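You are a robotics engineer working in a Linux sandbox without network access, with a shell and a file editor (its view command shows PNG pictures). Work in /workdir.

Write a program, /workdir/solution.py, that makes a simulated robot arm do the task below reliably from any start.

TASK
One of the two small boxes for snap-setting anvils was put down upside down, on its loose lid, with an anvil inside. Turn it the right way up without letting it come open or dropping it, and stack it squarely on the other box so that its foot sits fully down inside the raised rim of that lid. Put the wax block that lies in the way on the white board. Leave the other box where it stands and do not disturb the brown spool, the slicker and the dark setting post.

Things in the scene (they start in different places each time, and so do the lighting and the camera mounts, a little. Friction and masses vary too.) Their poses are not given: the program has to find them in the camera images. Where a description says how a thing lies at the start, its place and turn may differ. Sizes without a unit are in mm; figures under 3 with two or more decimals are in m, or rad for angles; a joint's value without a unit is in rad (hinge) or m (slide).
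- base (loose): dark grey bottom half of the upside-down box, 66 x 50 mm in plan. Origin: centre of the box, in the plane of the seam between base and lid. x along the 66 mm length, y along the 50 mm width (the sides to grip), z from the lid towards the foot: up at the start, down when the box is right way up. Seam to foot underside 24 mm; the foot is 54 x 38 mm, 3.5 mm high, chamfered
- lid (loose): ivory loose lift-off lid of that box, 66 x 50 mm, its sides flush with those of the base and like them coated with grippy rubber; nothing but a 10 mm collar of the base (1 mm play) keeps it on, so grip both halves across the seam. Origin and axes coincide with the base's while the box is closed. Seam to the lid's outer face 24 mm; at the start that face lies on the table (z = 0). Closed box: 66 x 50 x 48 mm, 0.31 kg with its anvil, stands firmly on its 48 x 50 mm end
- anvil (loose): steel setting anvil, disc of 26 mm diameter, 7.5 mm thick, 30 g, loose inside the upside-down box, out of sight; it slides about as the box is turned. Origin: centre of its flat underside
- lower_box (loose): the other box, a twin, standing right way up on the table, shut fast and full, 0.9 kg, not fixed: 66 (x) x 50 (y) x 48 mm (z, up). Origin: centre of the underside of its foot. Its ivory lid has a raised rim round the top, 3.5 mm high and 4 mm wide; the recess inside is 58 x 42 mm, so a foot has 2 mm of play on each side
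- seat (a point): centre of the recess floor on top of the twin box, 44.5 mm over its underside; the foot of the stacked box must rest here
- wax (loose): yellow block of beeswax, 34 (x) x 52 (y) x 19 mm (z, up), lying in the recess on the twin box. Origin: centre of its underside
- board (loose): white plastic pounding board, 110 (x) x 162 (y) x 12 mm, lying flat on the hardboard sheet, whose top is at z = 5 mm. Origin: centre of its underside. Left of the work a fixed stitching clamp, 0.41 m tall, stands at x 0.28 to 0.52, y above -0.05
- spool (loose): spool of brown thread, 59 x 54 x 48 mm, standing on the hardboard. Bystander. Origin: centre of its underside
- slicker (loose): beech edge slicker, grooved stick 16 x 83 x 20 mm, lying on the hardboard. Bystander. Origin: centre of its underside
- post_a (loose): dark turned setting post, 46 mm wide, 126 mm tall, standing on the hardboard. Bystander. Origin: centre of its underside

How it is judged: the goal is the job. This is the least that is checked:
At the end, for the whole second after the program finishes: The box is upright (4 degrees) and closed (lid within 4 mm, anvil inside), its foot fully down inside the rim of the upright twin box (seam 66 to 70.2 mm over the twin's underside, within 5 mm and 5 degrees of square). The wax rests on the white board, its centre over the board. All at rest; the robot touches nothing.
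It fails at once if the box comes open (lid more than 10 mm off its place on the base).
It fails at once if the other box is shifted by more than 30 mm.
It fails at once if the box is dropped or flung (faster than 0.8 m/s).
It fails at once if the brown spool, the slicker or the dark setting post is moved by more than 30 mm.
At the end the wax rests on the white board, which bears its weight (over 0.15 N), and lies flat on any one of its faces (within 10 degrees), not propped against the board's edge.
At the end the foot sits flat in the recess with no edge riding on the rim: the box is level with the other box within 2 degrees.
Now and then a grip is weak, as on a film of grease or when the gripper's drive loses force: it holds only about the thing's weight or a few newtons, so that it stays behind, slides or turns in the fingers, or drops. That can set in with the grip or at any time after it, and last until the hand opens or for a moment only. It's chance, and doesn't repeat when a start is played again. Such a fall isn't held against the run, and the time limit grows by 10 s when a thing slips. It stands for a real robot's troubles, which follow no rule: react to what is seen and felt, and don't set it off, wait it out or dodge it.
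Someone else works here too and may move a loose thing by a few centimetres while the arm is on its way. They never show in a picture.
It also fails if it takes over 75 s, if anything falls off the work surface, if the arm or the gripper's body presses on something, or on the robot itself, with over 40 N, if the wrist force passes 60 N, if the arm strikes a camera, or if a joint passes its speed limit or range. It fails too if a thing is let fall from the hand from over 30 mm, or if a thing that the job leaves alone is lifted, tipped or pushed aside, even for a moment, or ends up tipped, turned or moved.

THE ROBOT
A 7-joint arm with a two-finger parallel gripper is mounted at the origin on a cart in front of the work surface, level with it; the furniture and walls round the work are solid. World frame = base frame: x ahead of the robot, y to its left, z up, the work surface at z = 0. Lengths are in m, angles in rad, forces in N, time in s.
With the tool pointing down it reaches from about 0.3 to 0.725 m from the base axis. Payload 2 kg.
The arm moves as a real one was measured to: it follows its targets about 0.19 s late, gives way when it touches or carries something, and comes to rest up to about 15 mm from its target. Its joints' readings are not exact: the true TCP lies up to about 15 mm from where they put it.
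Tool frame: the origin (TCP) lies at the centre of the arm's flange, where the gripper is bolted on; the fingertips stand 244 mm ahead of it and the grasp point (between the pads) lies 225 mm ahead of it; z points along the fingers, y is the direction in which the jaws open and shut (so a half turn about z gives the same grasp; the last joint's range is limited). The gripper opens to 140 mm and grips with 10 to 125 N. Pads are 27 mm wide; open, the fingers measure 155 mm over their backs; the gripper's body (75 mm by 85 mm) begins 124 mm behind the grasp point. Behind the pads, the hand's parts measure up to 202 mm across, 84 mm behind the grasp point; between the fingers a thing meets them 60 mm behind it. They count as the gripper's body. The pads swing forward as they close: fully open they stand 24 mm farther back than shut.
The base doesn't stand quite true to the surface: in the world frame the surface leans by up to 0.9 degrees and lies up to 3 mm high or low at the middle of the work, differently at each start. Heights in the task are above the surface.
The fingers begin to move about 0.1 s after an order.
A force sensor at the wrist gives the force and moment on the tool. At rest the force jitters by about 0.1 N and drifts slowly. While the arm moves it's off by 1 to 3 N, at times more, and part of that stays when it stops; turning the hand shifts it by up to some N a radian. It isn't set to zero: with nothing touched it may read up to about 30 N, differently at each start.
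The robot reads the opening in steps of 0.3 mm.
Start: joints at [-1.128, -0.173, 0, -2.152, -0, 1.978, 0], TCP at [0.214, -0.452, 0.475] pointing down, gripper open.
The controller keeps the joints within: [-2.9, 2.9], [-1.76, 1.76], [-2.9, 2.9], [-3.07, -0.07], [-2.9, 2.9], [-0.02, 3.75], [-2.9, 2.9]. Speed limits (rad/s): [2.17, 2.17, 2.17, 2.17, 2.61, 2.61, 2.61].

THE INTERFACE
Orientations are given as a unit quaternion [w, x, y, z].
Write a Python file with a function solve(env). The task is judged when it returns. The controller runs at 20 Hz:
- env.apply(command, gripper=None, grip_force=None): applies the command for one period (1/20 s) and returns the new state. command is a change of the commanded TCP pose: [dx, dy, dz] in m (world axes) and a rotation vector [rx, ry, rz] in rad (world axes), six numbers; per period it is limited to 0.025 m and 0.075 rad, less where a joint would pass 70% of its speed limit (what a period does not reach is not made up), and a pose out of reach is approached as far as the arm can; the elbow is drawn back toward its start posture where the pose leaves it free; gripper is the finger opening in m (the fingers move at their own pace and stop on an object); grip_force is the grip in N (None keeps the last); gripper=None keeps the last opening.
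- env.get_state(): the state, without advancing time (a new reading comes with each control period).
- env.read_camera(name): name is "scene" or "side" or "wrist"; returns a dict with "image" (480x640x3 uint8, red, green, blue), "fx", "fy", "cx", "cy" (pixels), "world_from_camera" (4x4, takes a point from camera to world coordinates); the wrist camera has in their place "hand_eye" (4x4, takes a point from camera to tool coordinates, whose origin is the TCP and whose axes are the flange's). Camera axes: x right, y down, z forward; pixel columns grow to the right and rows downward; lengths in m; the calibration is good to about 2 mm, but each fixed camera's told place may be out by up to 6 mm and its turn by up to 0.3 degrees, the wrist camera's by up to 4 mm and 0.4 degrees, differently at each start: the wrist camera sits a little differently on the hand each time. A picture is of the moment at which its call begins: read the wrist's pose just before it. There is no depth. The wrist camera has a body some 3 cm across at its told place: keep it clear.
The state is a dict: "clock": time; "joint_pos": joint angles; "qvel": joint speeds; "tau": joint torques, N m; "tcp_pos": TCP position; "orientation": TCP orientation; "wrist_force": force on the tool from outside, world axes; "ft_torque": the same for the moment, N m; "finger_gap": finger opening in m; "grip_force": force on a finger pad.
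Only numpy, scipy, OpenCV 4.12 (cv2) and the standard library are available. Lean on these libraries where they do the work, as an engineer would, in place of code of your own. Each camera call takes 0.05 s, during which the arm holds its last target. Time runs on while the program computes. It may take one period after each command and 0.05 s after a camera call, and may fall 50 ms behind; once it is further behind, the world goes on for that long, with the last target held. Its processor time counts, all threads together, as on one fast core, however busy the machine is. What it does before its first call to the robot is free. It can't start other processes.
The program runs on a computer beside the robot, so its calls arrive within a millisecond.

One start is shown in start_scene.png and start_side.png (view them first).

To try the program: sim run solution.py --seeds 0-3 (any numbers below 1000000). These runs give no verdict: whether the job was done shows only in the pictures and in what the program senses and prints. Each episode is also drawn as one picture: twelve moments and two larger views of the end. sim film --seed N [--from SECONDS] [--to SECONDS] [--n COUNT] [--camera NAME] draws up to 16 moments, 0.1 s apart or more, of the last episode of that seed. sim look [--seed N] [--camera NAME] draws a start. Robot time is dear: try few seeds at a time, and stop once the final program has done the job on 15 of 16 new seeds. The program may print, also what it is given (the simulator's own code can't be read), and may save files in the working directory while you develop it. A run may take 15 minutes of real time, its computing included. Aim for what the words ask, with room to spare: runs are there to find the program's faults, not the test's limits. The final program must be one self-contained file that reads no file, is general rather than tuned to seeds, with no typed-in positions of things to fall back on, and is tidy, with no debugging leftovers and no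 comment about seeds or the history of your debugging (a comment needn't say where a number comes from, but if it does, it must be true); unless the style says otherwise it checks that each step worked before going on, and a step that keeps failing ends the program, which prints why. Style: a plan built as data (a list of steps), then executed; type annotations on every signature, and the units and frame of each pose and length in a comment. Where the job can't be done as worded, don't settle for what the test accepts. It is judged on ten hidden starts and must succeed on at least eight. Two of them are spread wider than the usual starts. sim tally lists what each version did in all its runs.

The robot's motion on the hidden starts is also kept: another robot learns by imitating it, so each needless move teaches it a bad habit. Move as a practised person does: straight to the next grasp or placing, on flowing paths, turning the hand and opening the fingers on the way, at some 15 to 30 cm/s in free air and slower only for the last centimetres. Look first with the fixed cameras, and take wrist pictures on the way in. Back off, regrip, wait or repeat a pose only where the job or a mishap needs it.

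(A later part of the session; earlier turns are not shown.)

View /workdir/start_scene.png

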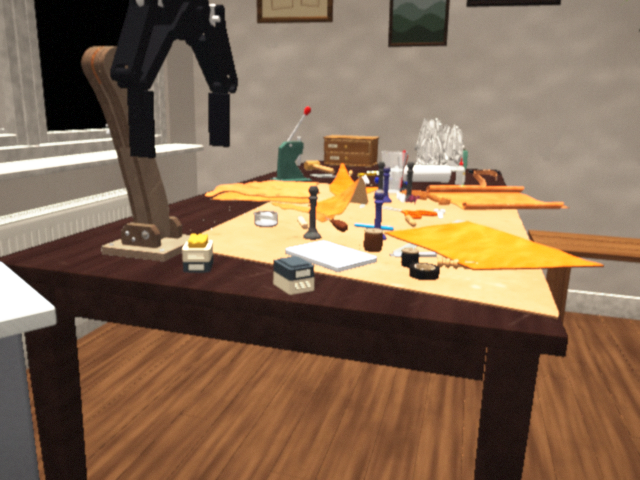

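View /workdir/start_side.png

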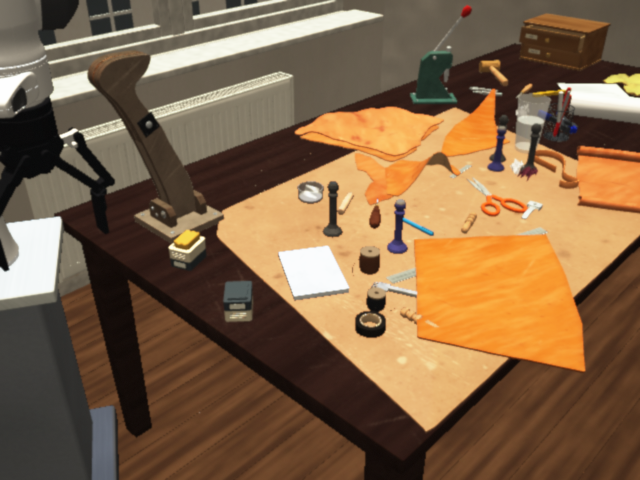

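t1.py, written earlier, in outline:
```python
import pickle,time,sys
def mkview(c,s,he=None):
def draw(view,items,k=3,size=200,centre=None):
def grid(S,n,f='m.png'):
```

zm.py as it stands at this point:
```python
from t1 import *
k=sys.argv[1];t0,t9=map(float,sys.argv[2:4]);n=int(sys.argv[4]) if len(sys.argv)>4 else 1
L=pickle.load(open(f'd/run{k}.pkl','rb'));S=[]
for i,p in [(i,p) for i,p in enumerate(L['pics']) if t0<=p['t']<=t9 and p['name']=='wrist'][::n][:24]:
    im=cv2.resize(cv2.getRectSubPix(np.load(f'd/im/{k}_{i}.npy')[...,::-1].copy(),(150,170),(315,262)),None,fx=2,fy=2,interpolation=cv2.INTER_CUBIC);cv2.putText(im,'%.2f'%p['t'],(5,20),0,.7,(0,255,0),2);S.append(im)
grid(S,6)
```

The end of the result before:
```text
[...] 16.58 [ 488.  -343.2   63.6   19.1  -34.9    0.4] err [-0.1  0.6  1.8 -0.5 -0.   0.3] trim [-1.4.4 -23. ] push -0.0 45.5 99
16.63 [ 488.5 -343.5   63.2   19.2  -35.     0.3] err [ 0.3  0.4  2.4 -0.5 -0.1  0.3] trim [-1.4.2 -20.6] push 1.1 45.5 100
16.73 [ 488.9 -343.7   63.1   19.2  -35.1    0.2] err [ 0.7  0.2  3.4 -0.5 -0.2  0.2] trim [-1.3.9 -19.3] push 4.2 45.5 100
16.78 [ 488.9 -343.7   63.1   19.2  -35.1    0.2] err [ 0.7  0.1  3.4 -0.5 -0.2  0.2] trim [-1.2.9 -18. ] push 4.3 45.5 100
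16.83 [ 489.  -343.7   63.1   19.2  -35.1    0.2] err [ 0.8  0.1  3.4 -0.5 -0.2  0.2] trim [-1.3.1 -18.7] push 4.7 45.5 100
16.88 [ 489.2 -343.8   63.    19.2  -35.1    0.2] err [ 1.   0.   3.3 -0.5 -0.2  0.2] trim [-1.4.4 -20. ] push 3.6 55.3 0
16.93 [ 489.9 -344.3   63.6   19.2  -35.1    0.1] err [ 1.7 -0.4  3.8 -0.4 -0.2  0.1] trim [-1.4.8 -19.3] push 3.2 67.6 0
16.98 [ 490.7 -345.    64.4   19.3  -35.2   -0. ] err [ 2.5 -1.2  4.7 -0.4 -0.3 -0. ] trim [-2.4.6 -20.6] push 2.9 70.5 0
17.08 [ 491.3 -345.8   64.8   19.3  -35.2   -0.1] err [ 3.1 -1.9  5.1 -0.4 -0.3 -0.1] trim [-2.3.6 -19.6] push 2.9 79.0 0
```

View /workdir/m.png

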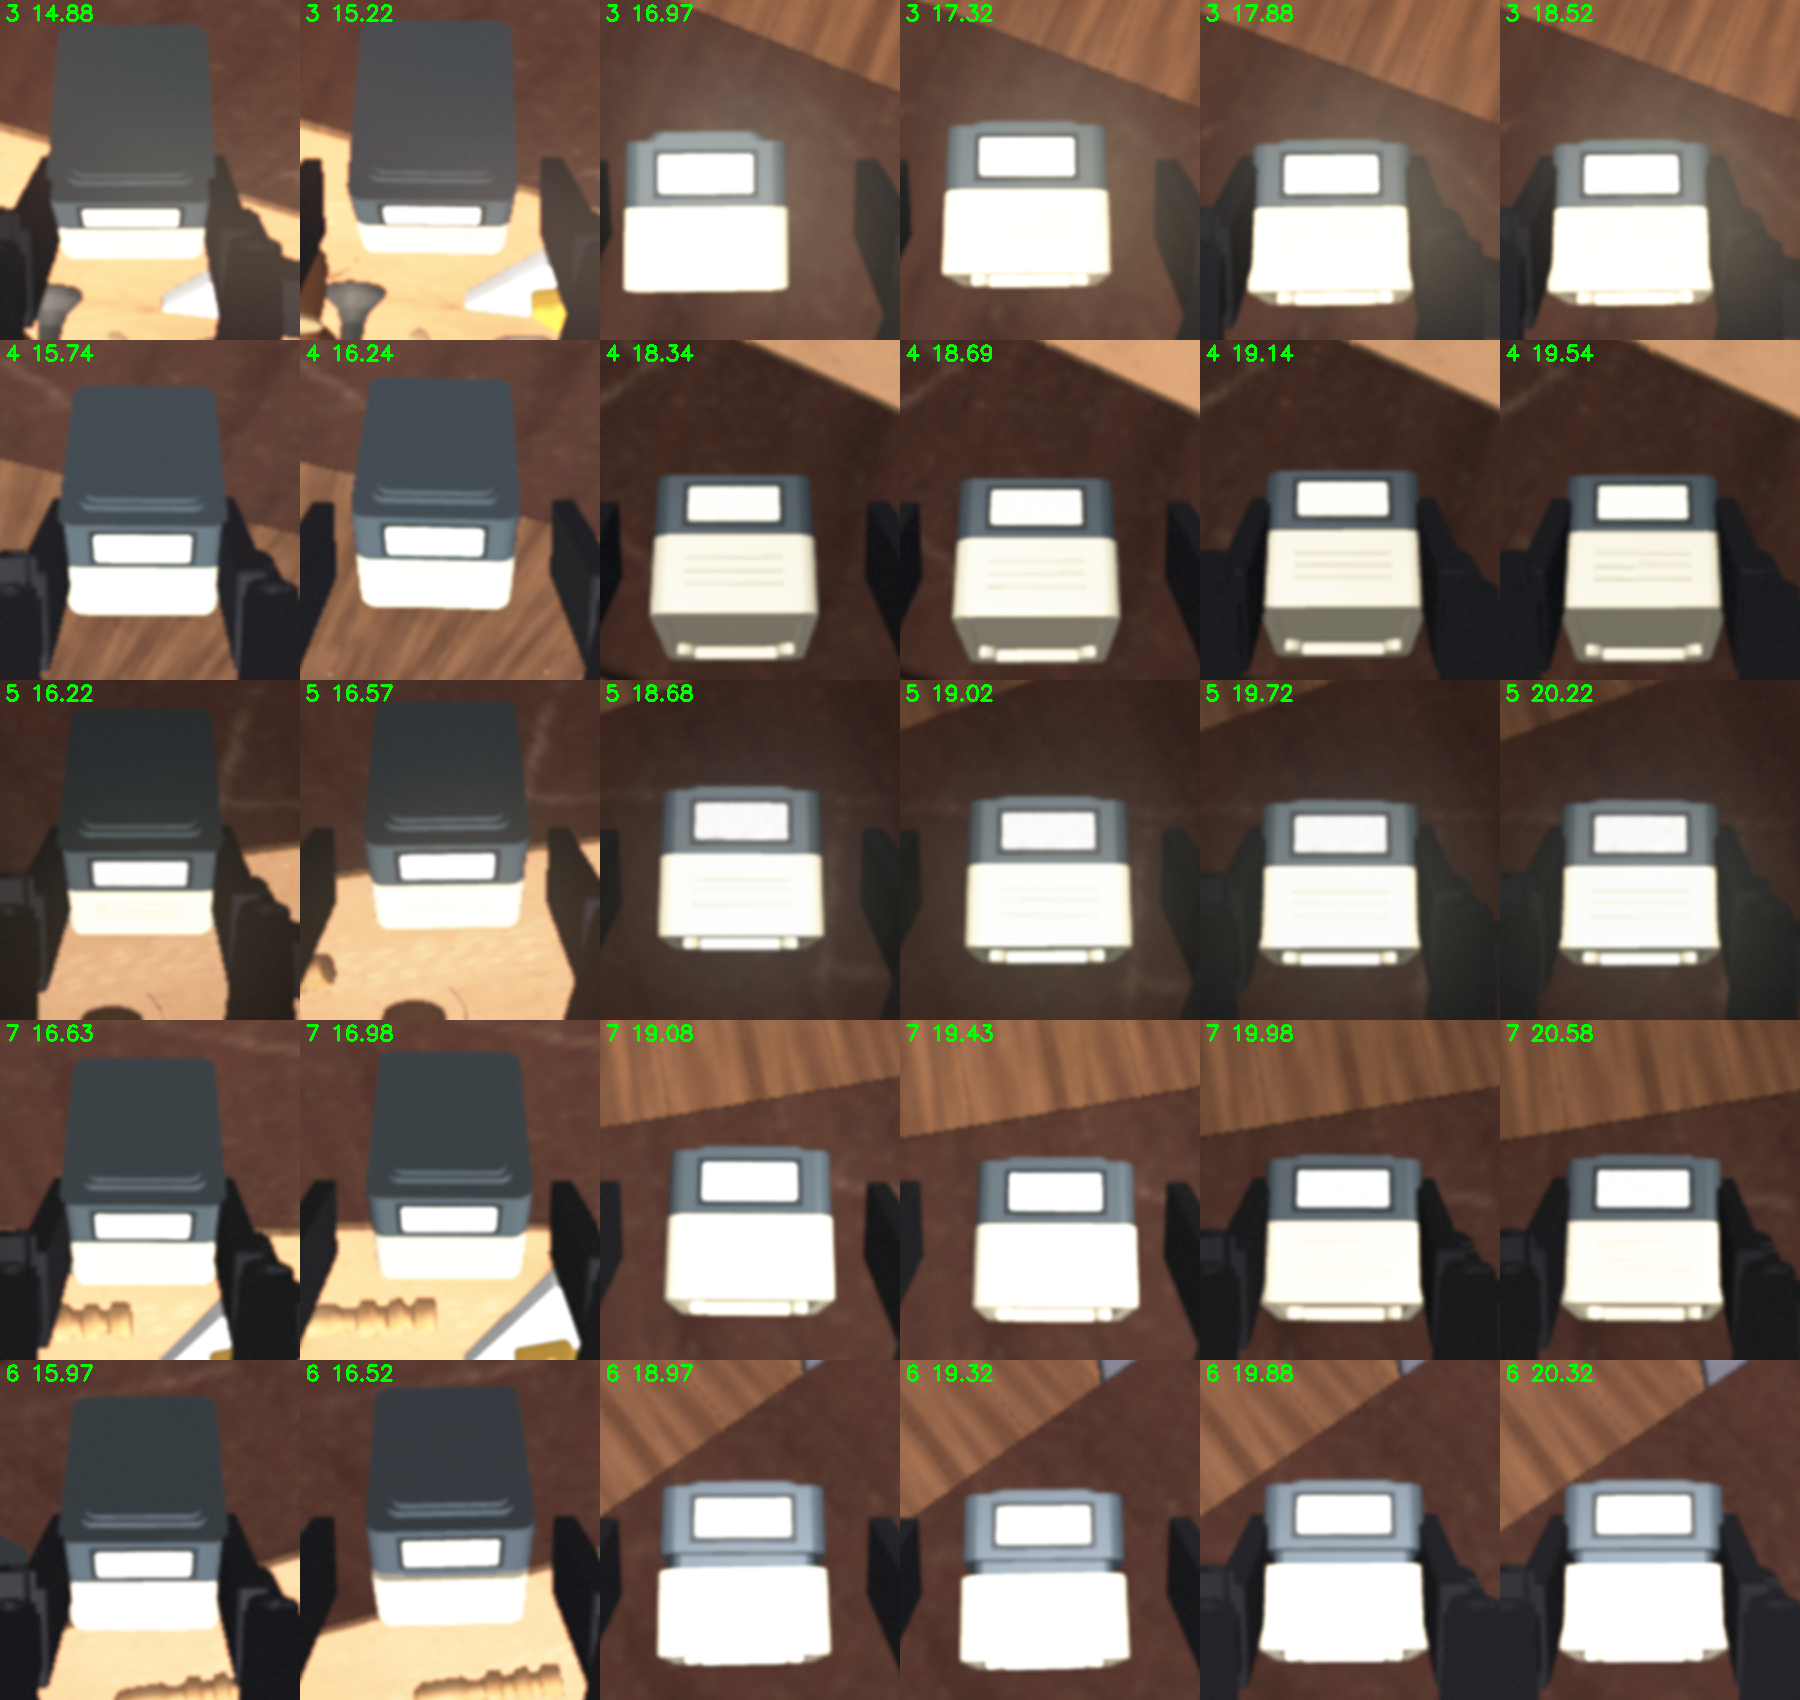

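```bash
cd /workdir && sim film --seed 6 --from 16.3 --to 16.6 --n 4 --camera wrist; sim film --seed 6 --from 16.3 --to 16.7 --n 2 --camera scene; ls -t pics | head -2; python3 - <<'EOF'
import pickle,numpy as np
np.set_printoptions(precision=3,suppress=True,linewidth=200)
L=pickle.load(open('d/run6.pkl','rb'))
for k in L['tick']:
    if 12.7<k['t']<13.4 or 15.9<k['t']<16.8: print('%.2f'%k['t'],k['F'],k['M'],'%.1f %.1f'%(k['gap']*1e3,k['gf']))
EOF
```

```text
picture: /workdir/pics/part_5_6.png
picture: /workdir/pics/part_6_6.png
part_6_6.png
part_5_6.png
12.72 [-8.847 16.943 -0.004] [-1.976  1.065  0.158] 45.5 99.2
12.78 [-6.84  16.698  0.318] [-1.922  0.964  0.109] 45.5 99.2
12.82 [-7.778 18.151 -0.303] [-1.93   0.866  0.06 ] 45.5 99.2
12.93 [-7.518 17.058  0.937] [-1.791  0.748  0.085] 45.5 100.0
12.97 [-6.162 17.698  0.324] [-1.572  0.5   -0.102] 45.5 100.0
13.03 [-5.868 17.086 -1.499] [-1.65   0.436 -0.141] 45.5 100.0
13.07 [-5.369 17.696 -0.475] [-1.54   0.525 -0.039] 45.5 100.0
13.12 [-5.259 19.076  0.133] [-1.47   0.411 -0.115] 45.5 100.0
13.18 [-6.017 18.89  -0.495] [-1.421  0.319 -0.161] 45.5 100.0
13.28 [-6.712 16.201 -1.419] [-1.454  0.219 -0.198] 45.5 100.0
13.32 [-5.714 17.251 -1.093] [-1.071 -0.033 -0.386] 45.5 100.0
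13.38 [-6.767 18.176 -1.05 ] [-0.987 -0.021 -0.408] 45.5 100.0
15.93 [-8.791 18.07  -1.83 ] [ 0.733  2.038 -0.371] 45.5 100.0
15.97 [-8.467 18.802 -1.187] [ 0.798  2.009 -0.328] 45.5 100.0
16.07 [-9.466 18.73  -0.522] [ 0.761  2.003 -0.349] 45.5 100.0
16.12 [-9.093 18.686  0.746] [ 0.805  1.938 -0.304] 45.5 100.1
16.18 [-9.757 19.11   2.074] [ 0.966  1.773 -0.205] 45.5 100.2
16.23 [-10.613  19.272   2.798] [ 1.076  1.875 -0.151] 45.5 100.3
16.27 [-10.464  19.695   3.343] [ 1.144  1.843 -0.117] 45.5 100.4
16.32 [-11.249  20.027   3.307] [ 1.192  1.947 -0.086] 45.5 100.4
16.38 [-10.791  19.016   2.664] [ 0.79   2.029 -0.312] 45.5 100.4
16.43 [-8.365 18.657  1.108] [ 0.771  1.549 -0.272] 55.3 0.0
16.48 [-8.518 18.423  1.844] [ 0.724  1.512 -0.331] 67.9 0.0
16.52 [-8.28  18.268  2.201] [ 0.708  1.492 -0.328] 70.5 0.0
16.62 [-8.555 18.116  1.448] [ 0.733  1.483 -0.332] 79.0 0.0
16.68 [-8.087 18.66   1.909] [ 0.707  1.445 -0.334] 79.9 0.0
16.73 [-8.548 17.978  1.532] [ 0.718  1.488 -0.329] 79.9 0.0
16.77 [-8.893 18.188  0.975] [ 0.722  1.525 -0.32 ] 79.9 0.0
```

View /workdir/pics/part_5_6.png

View /workdir/pics/part_6_6.png

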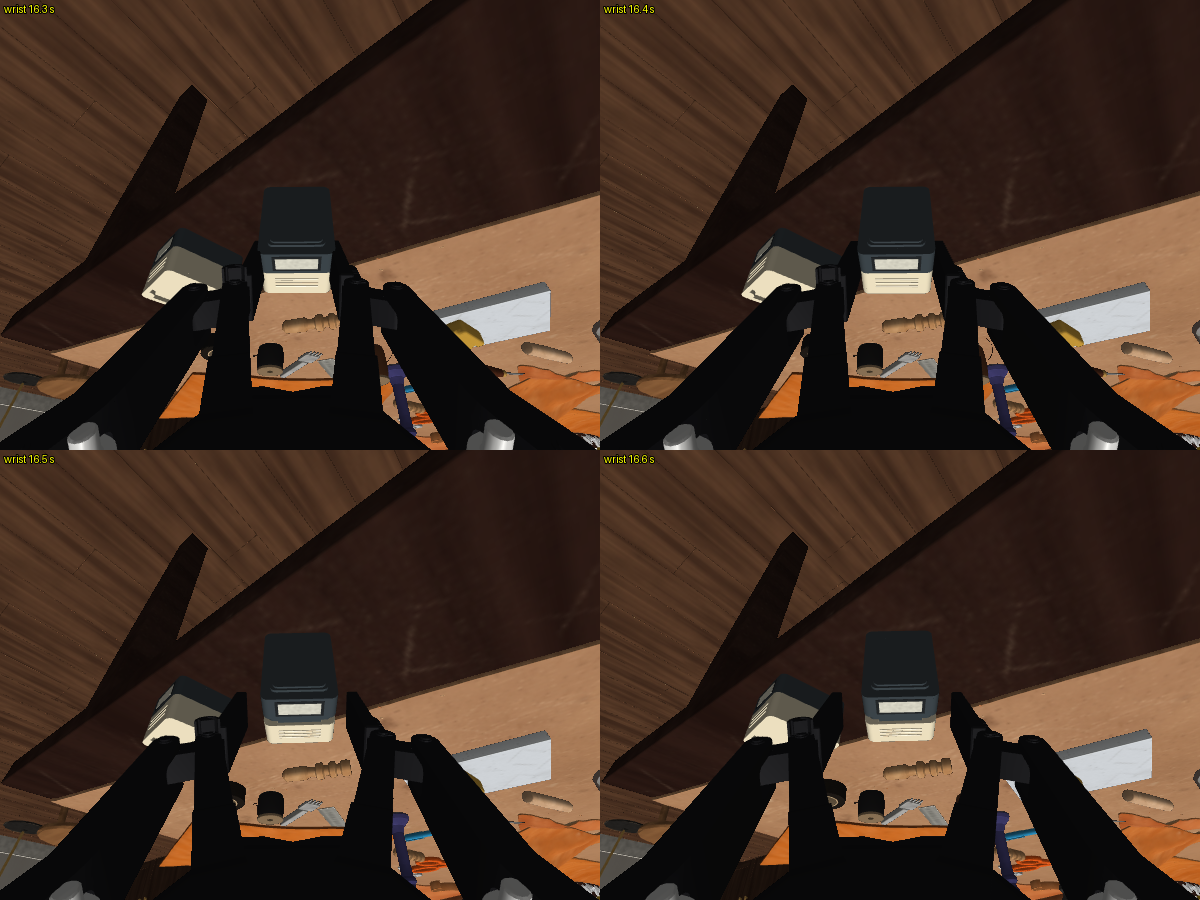

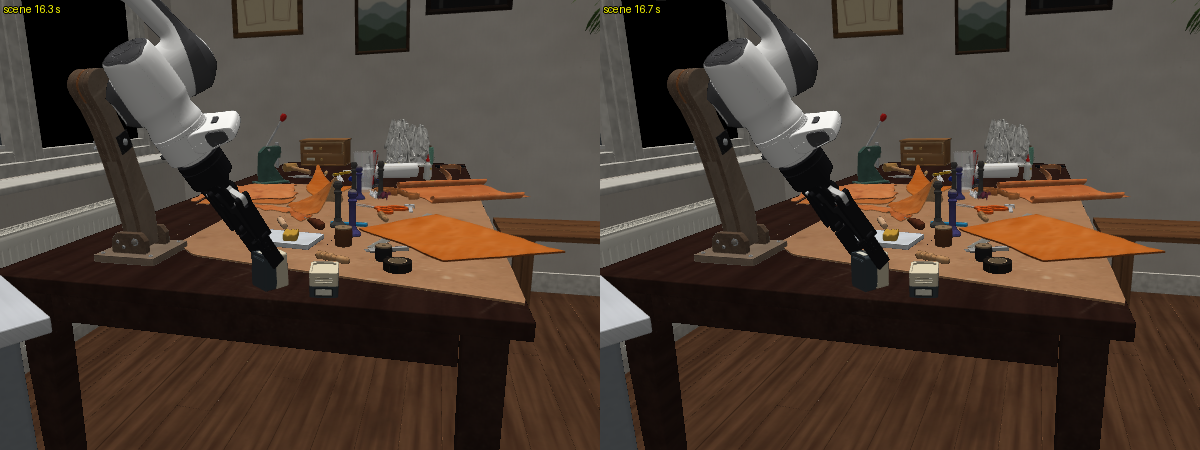

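```bash
cd /workdir && cat > p3tail.py <<'EOF'

OFF=[0.0];GENTLE=[True]
_pg=Job.place_goal
def pg(self,step):
    g=_pg(self,step);tr=self.things['box'];P=tool_pose(g)@tr.grip
    P=stepped(P,np.r_[0,0,0,OFF[0]*DEG*tool_pose(g)[:3,1]])
    return hand_of(P@np.linalg.inv(tr.grip),step.azimuth)
Job.place_goal=pg
_rel=Job.release
def rel(self):
    a=self.arm
    self.watch(['box'])
    if GENTLE[0]:
        for f in (40,10,10,10): a.follow(a.reference,False,force=f)
        for g in (.0485,.049,.0495,.05,.0505): a.follow(a.reference,False,gap=g)
    _rel(self)
Job.release=rel
def run(self):
    self.survey();self.watch(['twin']);self.wax_at='twin'
    plan=self.make_plan()[2:]
    self.pick(plan[0])
    for gentle,off in ((1,0),(1,3),(1,-3),(0,3),(0,-3)):
        OFF[0]=off;GENTLE[0]=gentle;print('trial',gentle,off)
        self.place(replace(plan[1],spot=plan[1].spot if gentle and not off else (0,0)))
        for _ in range(5): self.arm.follow(self.arm.reference,False)
        self.watch(['box'])
        self.pick(Pick('box',plan[1].azimuth,plan[1].tilt))
Job.run=run
EOF
cat dbg.py p3tail.py > p3.py; sim run p3.py --seeds 6
```

```text
seed 6: ran (27.12 s, 0.52 s of it while the program computed)
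  peaks (forces smoothed over 0.04 s; joint_speed as a share of its limit): {'wrist_N': 5.9, 'joint_speed': 0.69}
  printed:
    0.37 pick box  -126/54 
       changed 0 gap 45.8 l0 -14.3 bite -9.6
    trial 1 0
    4.52 place box table -6/-36 
    9.82 release  
    10.32 pick box  -6/-36 
       changed 0 gap 45.5 l0 -14.8 bite -10.3
    trial 1 3
    12.07 place box table -6/-36 
    14.02 release  
    14.52 pick box  -6/-36 
       changed 0 gap 45.8 l0 -9.5 bite -8.0
    trial 1 -3
    15.62 place box table -6/-36 
    17.42 release  
    17.92 pick box  -6/-36 
       changed 0 gap 45.8 l0 -6.7 bite -8.3
    trial 0 3
    18.97 place box table -6/-36 
    20.47 release  
    20.97 pick box  -6/-36 
       changed 0 gap 45.5 l0 -17.3 bite -9.4
    trial 0 -3
    22.72 place box table -6/-36 
    23.97 release  
    24.47 pick box  -6/-36 
       changed 0 gap 45.8 l0 -9.9 bite -9.0
    end 25.7 [  30.5 -109.7   30.    99.9   42.5 -100. ]
    log 8
seed 6 drawn, picture: /workdir/pics/film_22_6.png
1 run
```

```bash
cd /workdir && python3 - <<'EOF'
from t1 import *
k=8;L=pickle.load(open(f'd/run{k}.pkl','rb'));S=[]
P=[(i,p) for i,p in enumerate(L['pics']) if p['name']=='wrist']
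R=[]
for tr in [e[0] for e in L['ev'] if e[1]=='release']:
    j=max(n for n,(i,p) in enumerate(P) if p['t']<tr);R.append((P[j],P[j+1]))
for row in (0,1):
  for r in R:
    i,p=r[row];im=cv2.resize(cv2.getRectSubPix(np.load(f'd/im/{k}_{i}.npy')[...,::-1].copy(),(120,150),(315,252)),None,fx=3,fy=3,interpolation=cv2.INTER_CUBIC);cv2.putText(im,'%.2f'%p['t'],(5,20),0,.7,(0,255,0),2);S.append(im)
grid(S,5)
np.set_printoptions(precision=2,suppress=True,linewidth=200)
for k in L['tick']:
    if 9.<k['t']<10.2 or 13.2<k['t']<14.4 or 16.6<k['t']<17.8: print('%.2f'%k['t'],k['hand']*np.r_[[1e3]*3,[57.3]*3],k['F'],k['M'],'%.1f %.1f'%(k['gap']*1e3,k['gf']))
EOF
python3 an.py 8 u 8.8 25 | grep box | cut -c1-140
```

View /workdir/m.png

```text
9.02 [ 477.54 -327.9    75.57   -8.3   -32.7     0.58] [-8.14 19.19 -0.56] [ 0.78  2.02 -0.35] 45.8 99.3
9.12 [ 477.63 -327.46   73.46   -8.11  -32.84    0.57] [-8.69 18.67 -1.67] [ 0.79  2.04 -0.33] 45.8 99.3
9.17 [ 477.52 -327.25   72.12   -8.03  -32.85    0.58] [-8.9  18.19 -0.95] [ 0.77  2.09 -0.34] 45.8 99.3
9.22 [ 477.46 -327.05   70.74   -7.99  -32.86    0.6 ] [-8.52 17.44 -1.53] [ 0.77  2.07 -0.34] 45.8 99.3
9.27 [ 477.49 -326.92   69.44   -7.94  -32.89    0.62] [-13.84  21.16   9.81] [1.26 1.   0.14] 45.8 100.7
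9.32 [ 478.09 -327.21   69.59   -7.86  -33.05    0.56] [-8.06 17.65 -0.56] [ 0.72  2.   -0.34] 45.8 99.4
9.42 [ 478.58 -327.59   69.46   -7.71  -33.2     0.48] [-8.19 17.85 -1.71] [ 0.79  2.04 -0.3 ] 45.8 99.4
9.47 [ 478.64 -327.87   69.45   -7.73  -33.2     0.48] [-8.52 17.72 -1.46] [ 0.75  2.07 -0.33] 46.8 71.5
9.52 [ 478.67 -328.1    69.37   -7.75  -33.2     0.48] [-8.59 17.6  -1.49] [ 0.75  2.07 -0.33] 46.8 71.5
9.57 [ 478.69 -328.25   69.24   -7.76  -33.19    0.49] [-8.62 18.39 -0.58] [ 0.85  2.01 -0.26] 46.8 71.5
9.62 [ 478.77 -328.28   69.27   -7.76  -33.2     0.49] [-8.35 17.98 -0.98] [ 0.77  2.06 -0.31] 46.8 71.5
9.67 [ 478.81 -328.35   69.28   -7.75  -33.2     0.48] [-8.15 17.71 -1.2 ] [ 0.76  2.06 -0.32] 46.8 71.5
9.72 [ 478.82 -328.36   69.21   -7.75  -33.19    0.48] [-8.39 17.86 -1.64] [ 0.75  2.08 -0.33] 48.7 30.1
9.77 [ 478.8  -328.36   69.1    -7.74  -33.18    0.47] [-8.56 17.93 -1.48] [ 0.77  2.07 -0.32] 49.3 19.7
9.82 [ 478.78 -328.34   68.98   -7.74  -33.17    0.47] [-8.61 18.05 -1.48] [ 0.76  2.08 -0.32] 49.6 10.6
9.87 [ 478.76 -328.3    68.87   -7.73  -33.15    0.47] [-8.68 18.15 -1.48] [ 0.75  2.06 -0.33] 49.9 2.6
9.92 [ 479.15 -328.26   69.09   -7.71  -33.19    0.49] [-9.34 19.25  0.95] [ 0.9   1.71 -0.22] 50.6 0.3
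9.97 [ 480.08 -328.69   69.92   -7.67  -33.28    0.44] [-9.08 18.61  1.08] [ 0.75  1.53 -0.32] 60.4 0.0
10.02 [ 481.19 -329.55   71.05   -7.62  -33.4     0.36] [-8.54 18.83  1.69] [ 0.74  1.48 -0.33] 72.4 0.0
10.07 [ 482.16 -330.4    72.09   -7.59  -33.51    0.28] [-8.85 18.79  2.37] [ 0.73  1.48 -0.35] 74.6 0.0
10.12 [ 482.87 -331.06   72.87   -7.57  -33.6     0.22] [-8.68 18.55  2.26] [ 0.72  1.5  -0.34] 74.6 0.0
10.17 [ 483.28 -331.48   73.35   -7.56  -33.65    0.2 ] [-8.56 18.51  2.29] [ 0.71  1.5  -0.34] 74.6 0.0
13.22 [ 473.78 -325.29   72.26   -6.9   -38.84    1.04] [-7.98 18.63 -1.58] [ 0.77  2.32 -0.25] 45.5 99.5
13.27 [ 473.45 -324.98   71.09   -6.89  -38.81    1.05] [-8.65 18.09 -1.67] [ 0.74  2.3  -0.25] 45.5 99.5
13.32 [ 473.03 -324.63   69.69   -6.89  -38.78    1.06] [-8.32 17.48 -2.12] [ 0.77  2.33 -0.24] 45.5 99.5
13.37 [ 473.43 -324.78   69.41   -6.85  -38.89    1.04] [-9.47 18.55  1.37] [ 0.92  2.12 -0.12] 45.5 99.8
13.42 [ 473.72 -325.01   69.38   -6.85  -38.99    1.02] [-10.32  19.35   2.22] [ 1.03  2.08 -0.05] 45.5 99.8
13.52 [ 473.96 -325.19   69.31   -6.86  -39.19    1.  ] [-10.56  20.18   3.3 ] [1.14 1.98 0.02] 45.5 99.9
13.62 [ 474.01 -325.37   69.39   -6.85  -39.27    0.98] [-9.71 19.2   1.48] [ 1.    2.12 -0.07] 45.5 99.8
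13.67 [ 474.03 -325.46   69.26   -6.86  -39.27    0.99] [-9.27 18.9   1.31] [ 0.93  1.98 -0.1 ] 46.8 72.4
13.72 [ 474.19 -325.51   69.24   -6.87  -39.28    1.  ] [-9.67 19.07  1.58] [ 1.05  2.12 -0.04] 46.8 72.4
13.77 [ 474.2  -325.52   69.23   -6.87  -39.28    1.  ] [-9.92 19.64  1.85] [ 1.09  2.14 -0.01] 46.8 72.4
13.82 [ 474.2  -325.52   69.23   -6.87  -39.28    1.  ] [-9.85 19.61  1.89] [ 1.08  2.14 -0.02] 46.8 72.4
13.87 [ 474.2  -325.53   69.24   -6.87  -39.28    1.01] [-9.53 19.11  1.63] [ 1.03  2.13 -0.05] 46.8 72.4
13.92 [ 474.18 -325.59   69.04   -6.89  -39.27    1.03] [-8.61 18.36  0.14] [ 0.81  1.9  -0.17] 48.7 29.3
13.97 [ 474.45 -325.68   68.94   -6.91  -39.29    1.07] [-9.03 18.8   0.45] [ 0.98  2.02 -0.07] 49.3 19.4
14.02 [ 474.63 -325.7    68.85   -6.93  -39.31    1.11] [-9.06 18.88  0.76] [ 0.97  2.01 -0.06] 49.6 10.6
14.07 [ 474.75 -325.72   68.78   -6.94  -39.32    1.13] [-8.4  18.71  0.08] [ 0.86  1.96 -0.14] 49.9 2.9
14.12 [ 475.17 -325.82   68.99   -6.94  -39.37    1.16] [-7.98 18.78  0.78] [ 0.87  1.82 -0.06] 50.6 0.8
14.17 [ 475.71 -326.35   69.57   -6.93  -39.44    1.13] [-8.52 18.56  2.38] [ 0.72  1.7  -0.22] 60.4 0.0
14.22 [ 476.19 -327.3    70.32   -6.93  -39.52    1.06] [-8.6  18.58  2.33] [ 0.73  1.68 -0.23] 72.4 0.0
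14.27 [ 476.56 -328.23   71.     -6.94  -39.59    1.  ] [-8.44 17.95  1.47] [ 0.71  1.67 -0.25] 74.6 0.0
14.32 [ 476.79 -328.97   71.5    -6.96  -39.64    0.96] [-8.58 18.76  1.79] [ 0.7   1.67 -0.26] 74.6 0.0
14.37 [ 476.91 -329.45   71.79   -6.97  -39.68    0.93] [-8.31 18.19  2.1 ] [ 0.72  1.68 -0.24] 74.6 0.0
16.62 [ 476.26 -323.64   69.4    -6.19  -34.16    0.62] [-8.35 18.08 -1.45] [ 0.74  2.09 -0.29] 45.8 99.2
16.72 [ 475.65 -323.61   68.24   -6.35  -34.08    0.73] [-7.95 17.71 -0.92] [ 0.71  2.11 -0.29] 45.8 99.2
16.77 [ 475.2  -323.45   67.22   -6.48  -34.01    0.83] [-8.21 17.45 -1.93] [ 0.7   2.11 -0.31] 45.8 99.2
16.82 [ 474.8  -323.19   66.05   -6.58  -33.97    0.91] [-11.58  19.81   5.6 ] [ 0.79  1.21 -0.13] 45.8 100.0
16.87 [ 475.12 -323.46   66.19   -6.6   -34.09    0.88] [-8.73 18.22  0.02] [ 0.72  2.01 -0.3 ] 45.8 99.3
16.92 [ 475.22 -323.55   66.01   -6.6   -34.17    0.86] [-9.79 19.17  2.2 ] [ 0.94  1.86 -0.13] 45.8 99.5
17.02 [ 475.3  -323.61   66.     -6.53  -34.27    0.79] [-9.68 18.71  0.45] [ 0.87  2.01 -0.17] 45.8 99.4
17.07 [ 475.3  -323.62   65.82   -6.54  -34.25    0.8 ] [-9.45 18.37  0.54] [ 0.74  1.89 -0.27] 47.1 72.5
17.12 [ 475.45 -323.73   65.86   -6.53  -34.26    0.79] [-8.75 18.61 -0.1 ] [ 0.77  2.06 -0.27] 47.1 72.4
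17.17 [ 475.51 -323.77   65.82   -6.53  -34.26    0.79] [-9.69 19.21  0.78] [ 0.9   1.97 -0.18] 47.1 72.5
17.22 [ 475.53 -323.78   65.83   -6.53  -34.26    0.79] [-9.46 18.81  0.31] [ 0.87  2.01 -0.2 ] 47.1 72.5
17.27 [ 475.52 -323.78   65.83   -6.53  -34.26    0.79] [-9.35 18.95  0.42] [ 0.87  2.   -0.2 ] 47.1 72.5
17.32 [ 475.46 -323.73   65.6    -6.54  -34.24    0.81] [-9.02 18.48 -1.16] [ 0.7   2.07 -0.32] 48.7 31.4
17.37 [ 475.52 -323.78   65.44   -6.55  -34.23    0.81] [-9.69 18.94  0.8 ] [ 0.84  1.88 -0.22] 49.3 21.7
17.42 [ 475.65 -323.87   65.45   -6.54  -34.24    0.81] [-8.89 18.86 -0.55] [ 0.84  2.01 -0.23] 49.6 12.8
17.47 [ 475.65 -323.88   65.3    -6.55  -34.23    0.82] [-9.   19.03  0.29] [ 0.87  1.91 -0.18] 49.9 5.3
17.52 [ 475.75 -323.94   65.36   -6.55  -34.24    0.81] [-9.41 19.7   0.78] [ 1.04  1.9  -0.03] 50.6 0.7
17.57 [ 476.27 -324.33   65.88   -6.53  -34.29    0.77] [-8.33 18.36  0.98] [ 0.66  1.62 -0.34] 60.4 0.0
17.62 [ 477.12 -324.99   66.73   -6.5   -34.39    0.71] [-8.88 18.3   0.99] [ 0.71  1.55 -0.32] 72.4 0.0
17.67 [ 477.98 -325.59   67.58   -6.46  -34.48    0.65] [-8.9  18.8   0.84] [ 0.71  1.52 -0.3 ] 74.6 0.0
17.72 [ 478.66 -326.07   68.25   -6.43  -34.55    0.6 ] [-8.14 18.17  1.47] [ 0.69  1.53 -0.31] 74.6 0.0
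17.77 [ 479.09 -326.38   68.68   -6.42  -34.6     0.57] [-8.36 18.75  1.98] [ 0.7   1.54 -0.31] 74.6 0.0
9.02   box m0 [ -14.8   -0.2  251.2 -180.   -55.7 -179.9] sd [0.4 0.3 0.4] [-0.1  0.   0.1  0.  -0.  -0. ] 0.89 0.81 0.96
9.32   box m0 [ -14.8   -0.2  251.2 -180.   -55.7 -179.9] sd [0.4 0.3 0.4] [-0.1  0.   0.   0.   0.   0. ] 0.89 0.81 0.96
10.27   box m0 [ 479.8 -327.4   38.5 -134.7   89.1   52.9] sd [0.6 0.4 0.6] [-0.  0.  0. -0.  0. -0.] 0.89 1.00 0.96
10.62   box m0 [ 479.8 -327.3   38.4 -134.2   89.1   53.4] sd [0.5 0.3 0.5] [ 0.   0.  -0.1 -0.  -0.   0. ] 0.86 1.00 0.97
10.97   box m0 [ 479.5 -327.    38.2 -133.5   89.1   54. ] sd [0.5 0.3 0.4] [-0.3  0.1  0.1  0.  -0.   0. ] 0.84 1.00 0.96
11.42   box m0 [ -14.8    0.2  252.3  179.   -53.9 -179.4] sd [0.6 0.4 0.6] [ 0.  -0.   0.  -0.1  0.   0. ] 0.90 0.81 0.96
12.02   box m0 [ -14.8    0.2  252.3  179.   -53.9 -179.3] sd [0.5 0.3 0.5] [ 0. -0.  0. -0. -0. -0.] 0.91 0.80 0.96
12.37   box m0 [ -14.8    0.2  252.2  178.9  -53.9 -179.3] sd [0.5 0.3 0.4] [-0.1  0.   0.  -0.   0.  -0. ] 0.91 0.80 0.96
12.72   box m0 [ -14.8    0.2  252.2  178.9  -53.9 -179.3] sd [0.5 0.3 0.4] [ 0. -0. -0. -0.  0. -0.] 0.91 0.80 0.96
13.07   box m0 [ -14.8    0.2  252.2  178.9  -53.9 -179.3] sd [0.5 0.3 0.4] [-0. -0.  0. -0. -0. -0.] 0.91 0.80 0.96
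13.42   box m0 [ -14.9    0.2  252.1  178.9  -53.9 -179.3] sd [0.5 0.3 0.4] [-0.1  0.   0.1  0.   0.1  0. ] 0.91 0.80 0.96
13.52   box m0 [ -14.9    0.2  252.   178.9  -53.8 -179.3] sd [0.5 0.3 0.4] [-0.1  0.   0.1  0.   0.1  0. ] 0.91 0.80 0.96
14.47   box m0 [ 481.1 -325.4   37.4 -133.7   89.3   50.6] sd [0.7 0.4 0.6] [ 0.   0.  -0.   0.   0.   0.2] 0.79 1.00 0.96 | [ 0.   0.  -0. 
15.17   box m0 [  -9.6    0.2  249.9  179.   -53.  -179.4] sd [0.7 0.4 0.6] [ 0.2 -0.  -0.1 -0.1  0.1  0. ] 0.84 0.80 0.96
15.57   box m0 [  -9.5    0.2  250.   178.9  -52.9 -179.3] sd [0.6 0.3 0.5] [ 0.1 -0.  -0.1 -0.   0.   0. ] 0.85 0.81 0.96
15.92   box m0 [  -9.5    0.2  250.   178.9  -53.  -179.3] sd [0.5 0.3 0.4] [ 0.  0.  0. -0. -0. -0.] 0.85 0.81 0.96
16.27   box m0 [  -9.5    0.2  250.   178.8  -52.9 -179.3] sd [0.5 0.3 0.4] [ 0.1 -0.  -0.1 -0.   0.1  0. ] 0.86 0.81 0.96
16.62   box m0 [  -9.5    0.2  250.   178.8  -53.  -179.3] sd [0.5 0.3 0.4] [ 0. -0. -0. -0. -0. -0.] 0.85 0.81 0.96
16.92   box m0 [  -9.5    0.2  250.   178.8  -52.9 -179.3] sd [0.5 0.3 0.4] [-0.   0.   0.  -0.   0.1  0.1] 0.87 0.81 0.96
17.87   box m0 [ 481.3 -323.9   38.4 -132.9   89.2   53.5] sd [0.7 0.4 0.6] [ 0. -0. -0. -0.  0. -0.] 0.88 1.00 0.95 | [-0. -0. -0. -0.  0. 
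18.52   box m0 [  -6.7    0.2  250.3  179.   -54.9 -179.3] sd [0.7 0.4 0.6] [-0.  -0.   0.  -0.1  0.  -0. ] 0.87 0.81 0.97
18.92   box m0 [  -6.7    0.2  250.3  179.   -54.9 -179.2] sd [0.6 0.3 0.5] [-0. -0.  0. -0. -0. -0.] 0.85 0.81 0.97
19.27   box m0 [  -6.7    0.3  250.3  179.   -55.  -179.2] sd [0.5 0.3 0.4] [-0. -0.  0. -0. -0. -0.] 0.85 0.81 0.97
19.62   box m0 [  -6.7    0.2  250.3  179.   -55.  -179.2] sd [0.5 0.3 0.4] [ 0. -0. -0. -0. -0. -0.] 0.84 0.81 0.97
19.97   box m0 [  -6.7    0.2  250.1  179.   -55.1 -179.2] sd [0.5 0.3 0.4] [-0.3  0.1  0.3 -0.  -0.2  0. ] 0.84 0.81 0.97
20.32   box m0 [  -6.7    0.2  250.1  179.   -55.  -179.2] sd [0.5 0.3 0.4] [ 0.1 -0.  -0.1  0.   0.1 -0. ] 0.84 0.81 0.97
20.42   box m0 [  -6.7    0.2  250.1  179.   -54.9 -179.2] sd [0.5 0.3 0.4] [ 0.  -0.  -0.   0.   0.1 -0. ] 0.84 0.81 0.97
20.92   box m0 [ 482.8 -324.    37.7 -146.8   89.1   40.3] sd [0.7 0.4 0.6] [ 0.1 -0.  -0.1 -0.   0.  -0.1] 0.77 1.00 0.96 | [ 0.1 -0.  -0.1
21.27   box m0 [ 483.1 -324.1   37.4 -140.8   89.1   46.4] sd [0.5 0.3 0.4] [ 0.3 -0.  -0.2 -0.  -0.1 -0. ] 0.79 1.00 0.96
21.97   box m0 [ -17.3    0.1  251.4  179.4  -53.1 -179.5] sd [0.6 0.4 0.5] [-0.  -0.   0.1 -0.1 -0.   0. ] 0.90 0.82 0.97
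22.67   box m0 [ -17.3    0.1  251.4  179.3  -53.1 -179.5] sd [0.5 0.3 0.5] [-0.  0.  0. -0.  0.  0.] 0.92 0.81 0.97
23.02   box m0 [ -17.3    0.1  251.4  179.3  -53.1 -179.5] sd [0.5 0.3 0.4] [-0. -0.  0. -0.  0. -0.] 0.92 0.81 0.97
23.37   box m0 [ -17.3    0.1  251.4  179.2  -53.1 -179.5] sd [0.4 0.3 0.4] [ 0. -0.  0. -0. -0. -0.] 0.92 0.81 0.97
23.72   box m0 [ -17.3    0.1  251.4  179.2  -53.1 -179.5] sd [0.4 0.3 0.4] [ 0. -0. -0. -0. -0.  0.] 0.91 0.81 0.97
23.92   box m0 [ -17.3    0.1  251.3  179.2  -53.1 -179.4] sd [0.4 0.3 0.4] [-0.  0.  0. -0. -0. -0.] 0.92 0.81 0.97
24.42   box m0 [ 481.  -323.6   38.4 -136.6   89.1   49. ] sd [0.6 0.4 0.6] [-0.  0. -0. -0.  0.  0.] 0.89 1.00 0.99
24.77   box m0 [ 480.9 -323.5   38.3 -135.4   89.1   50.2] sd [0.5 0.3 0.5] [-0.1  0.  -0.  -0.  -0.   0. ] 0.86 1.00 0.96
```

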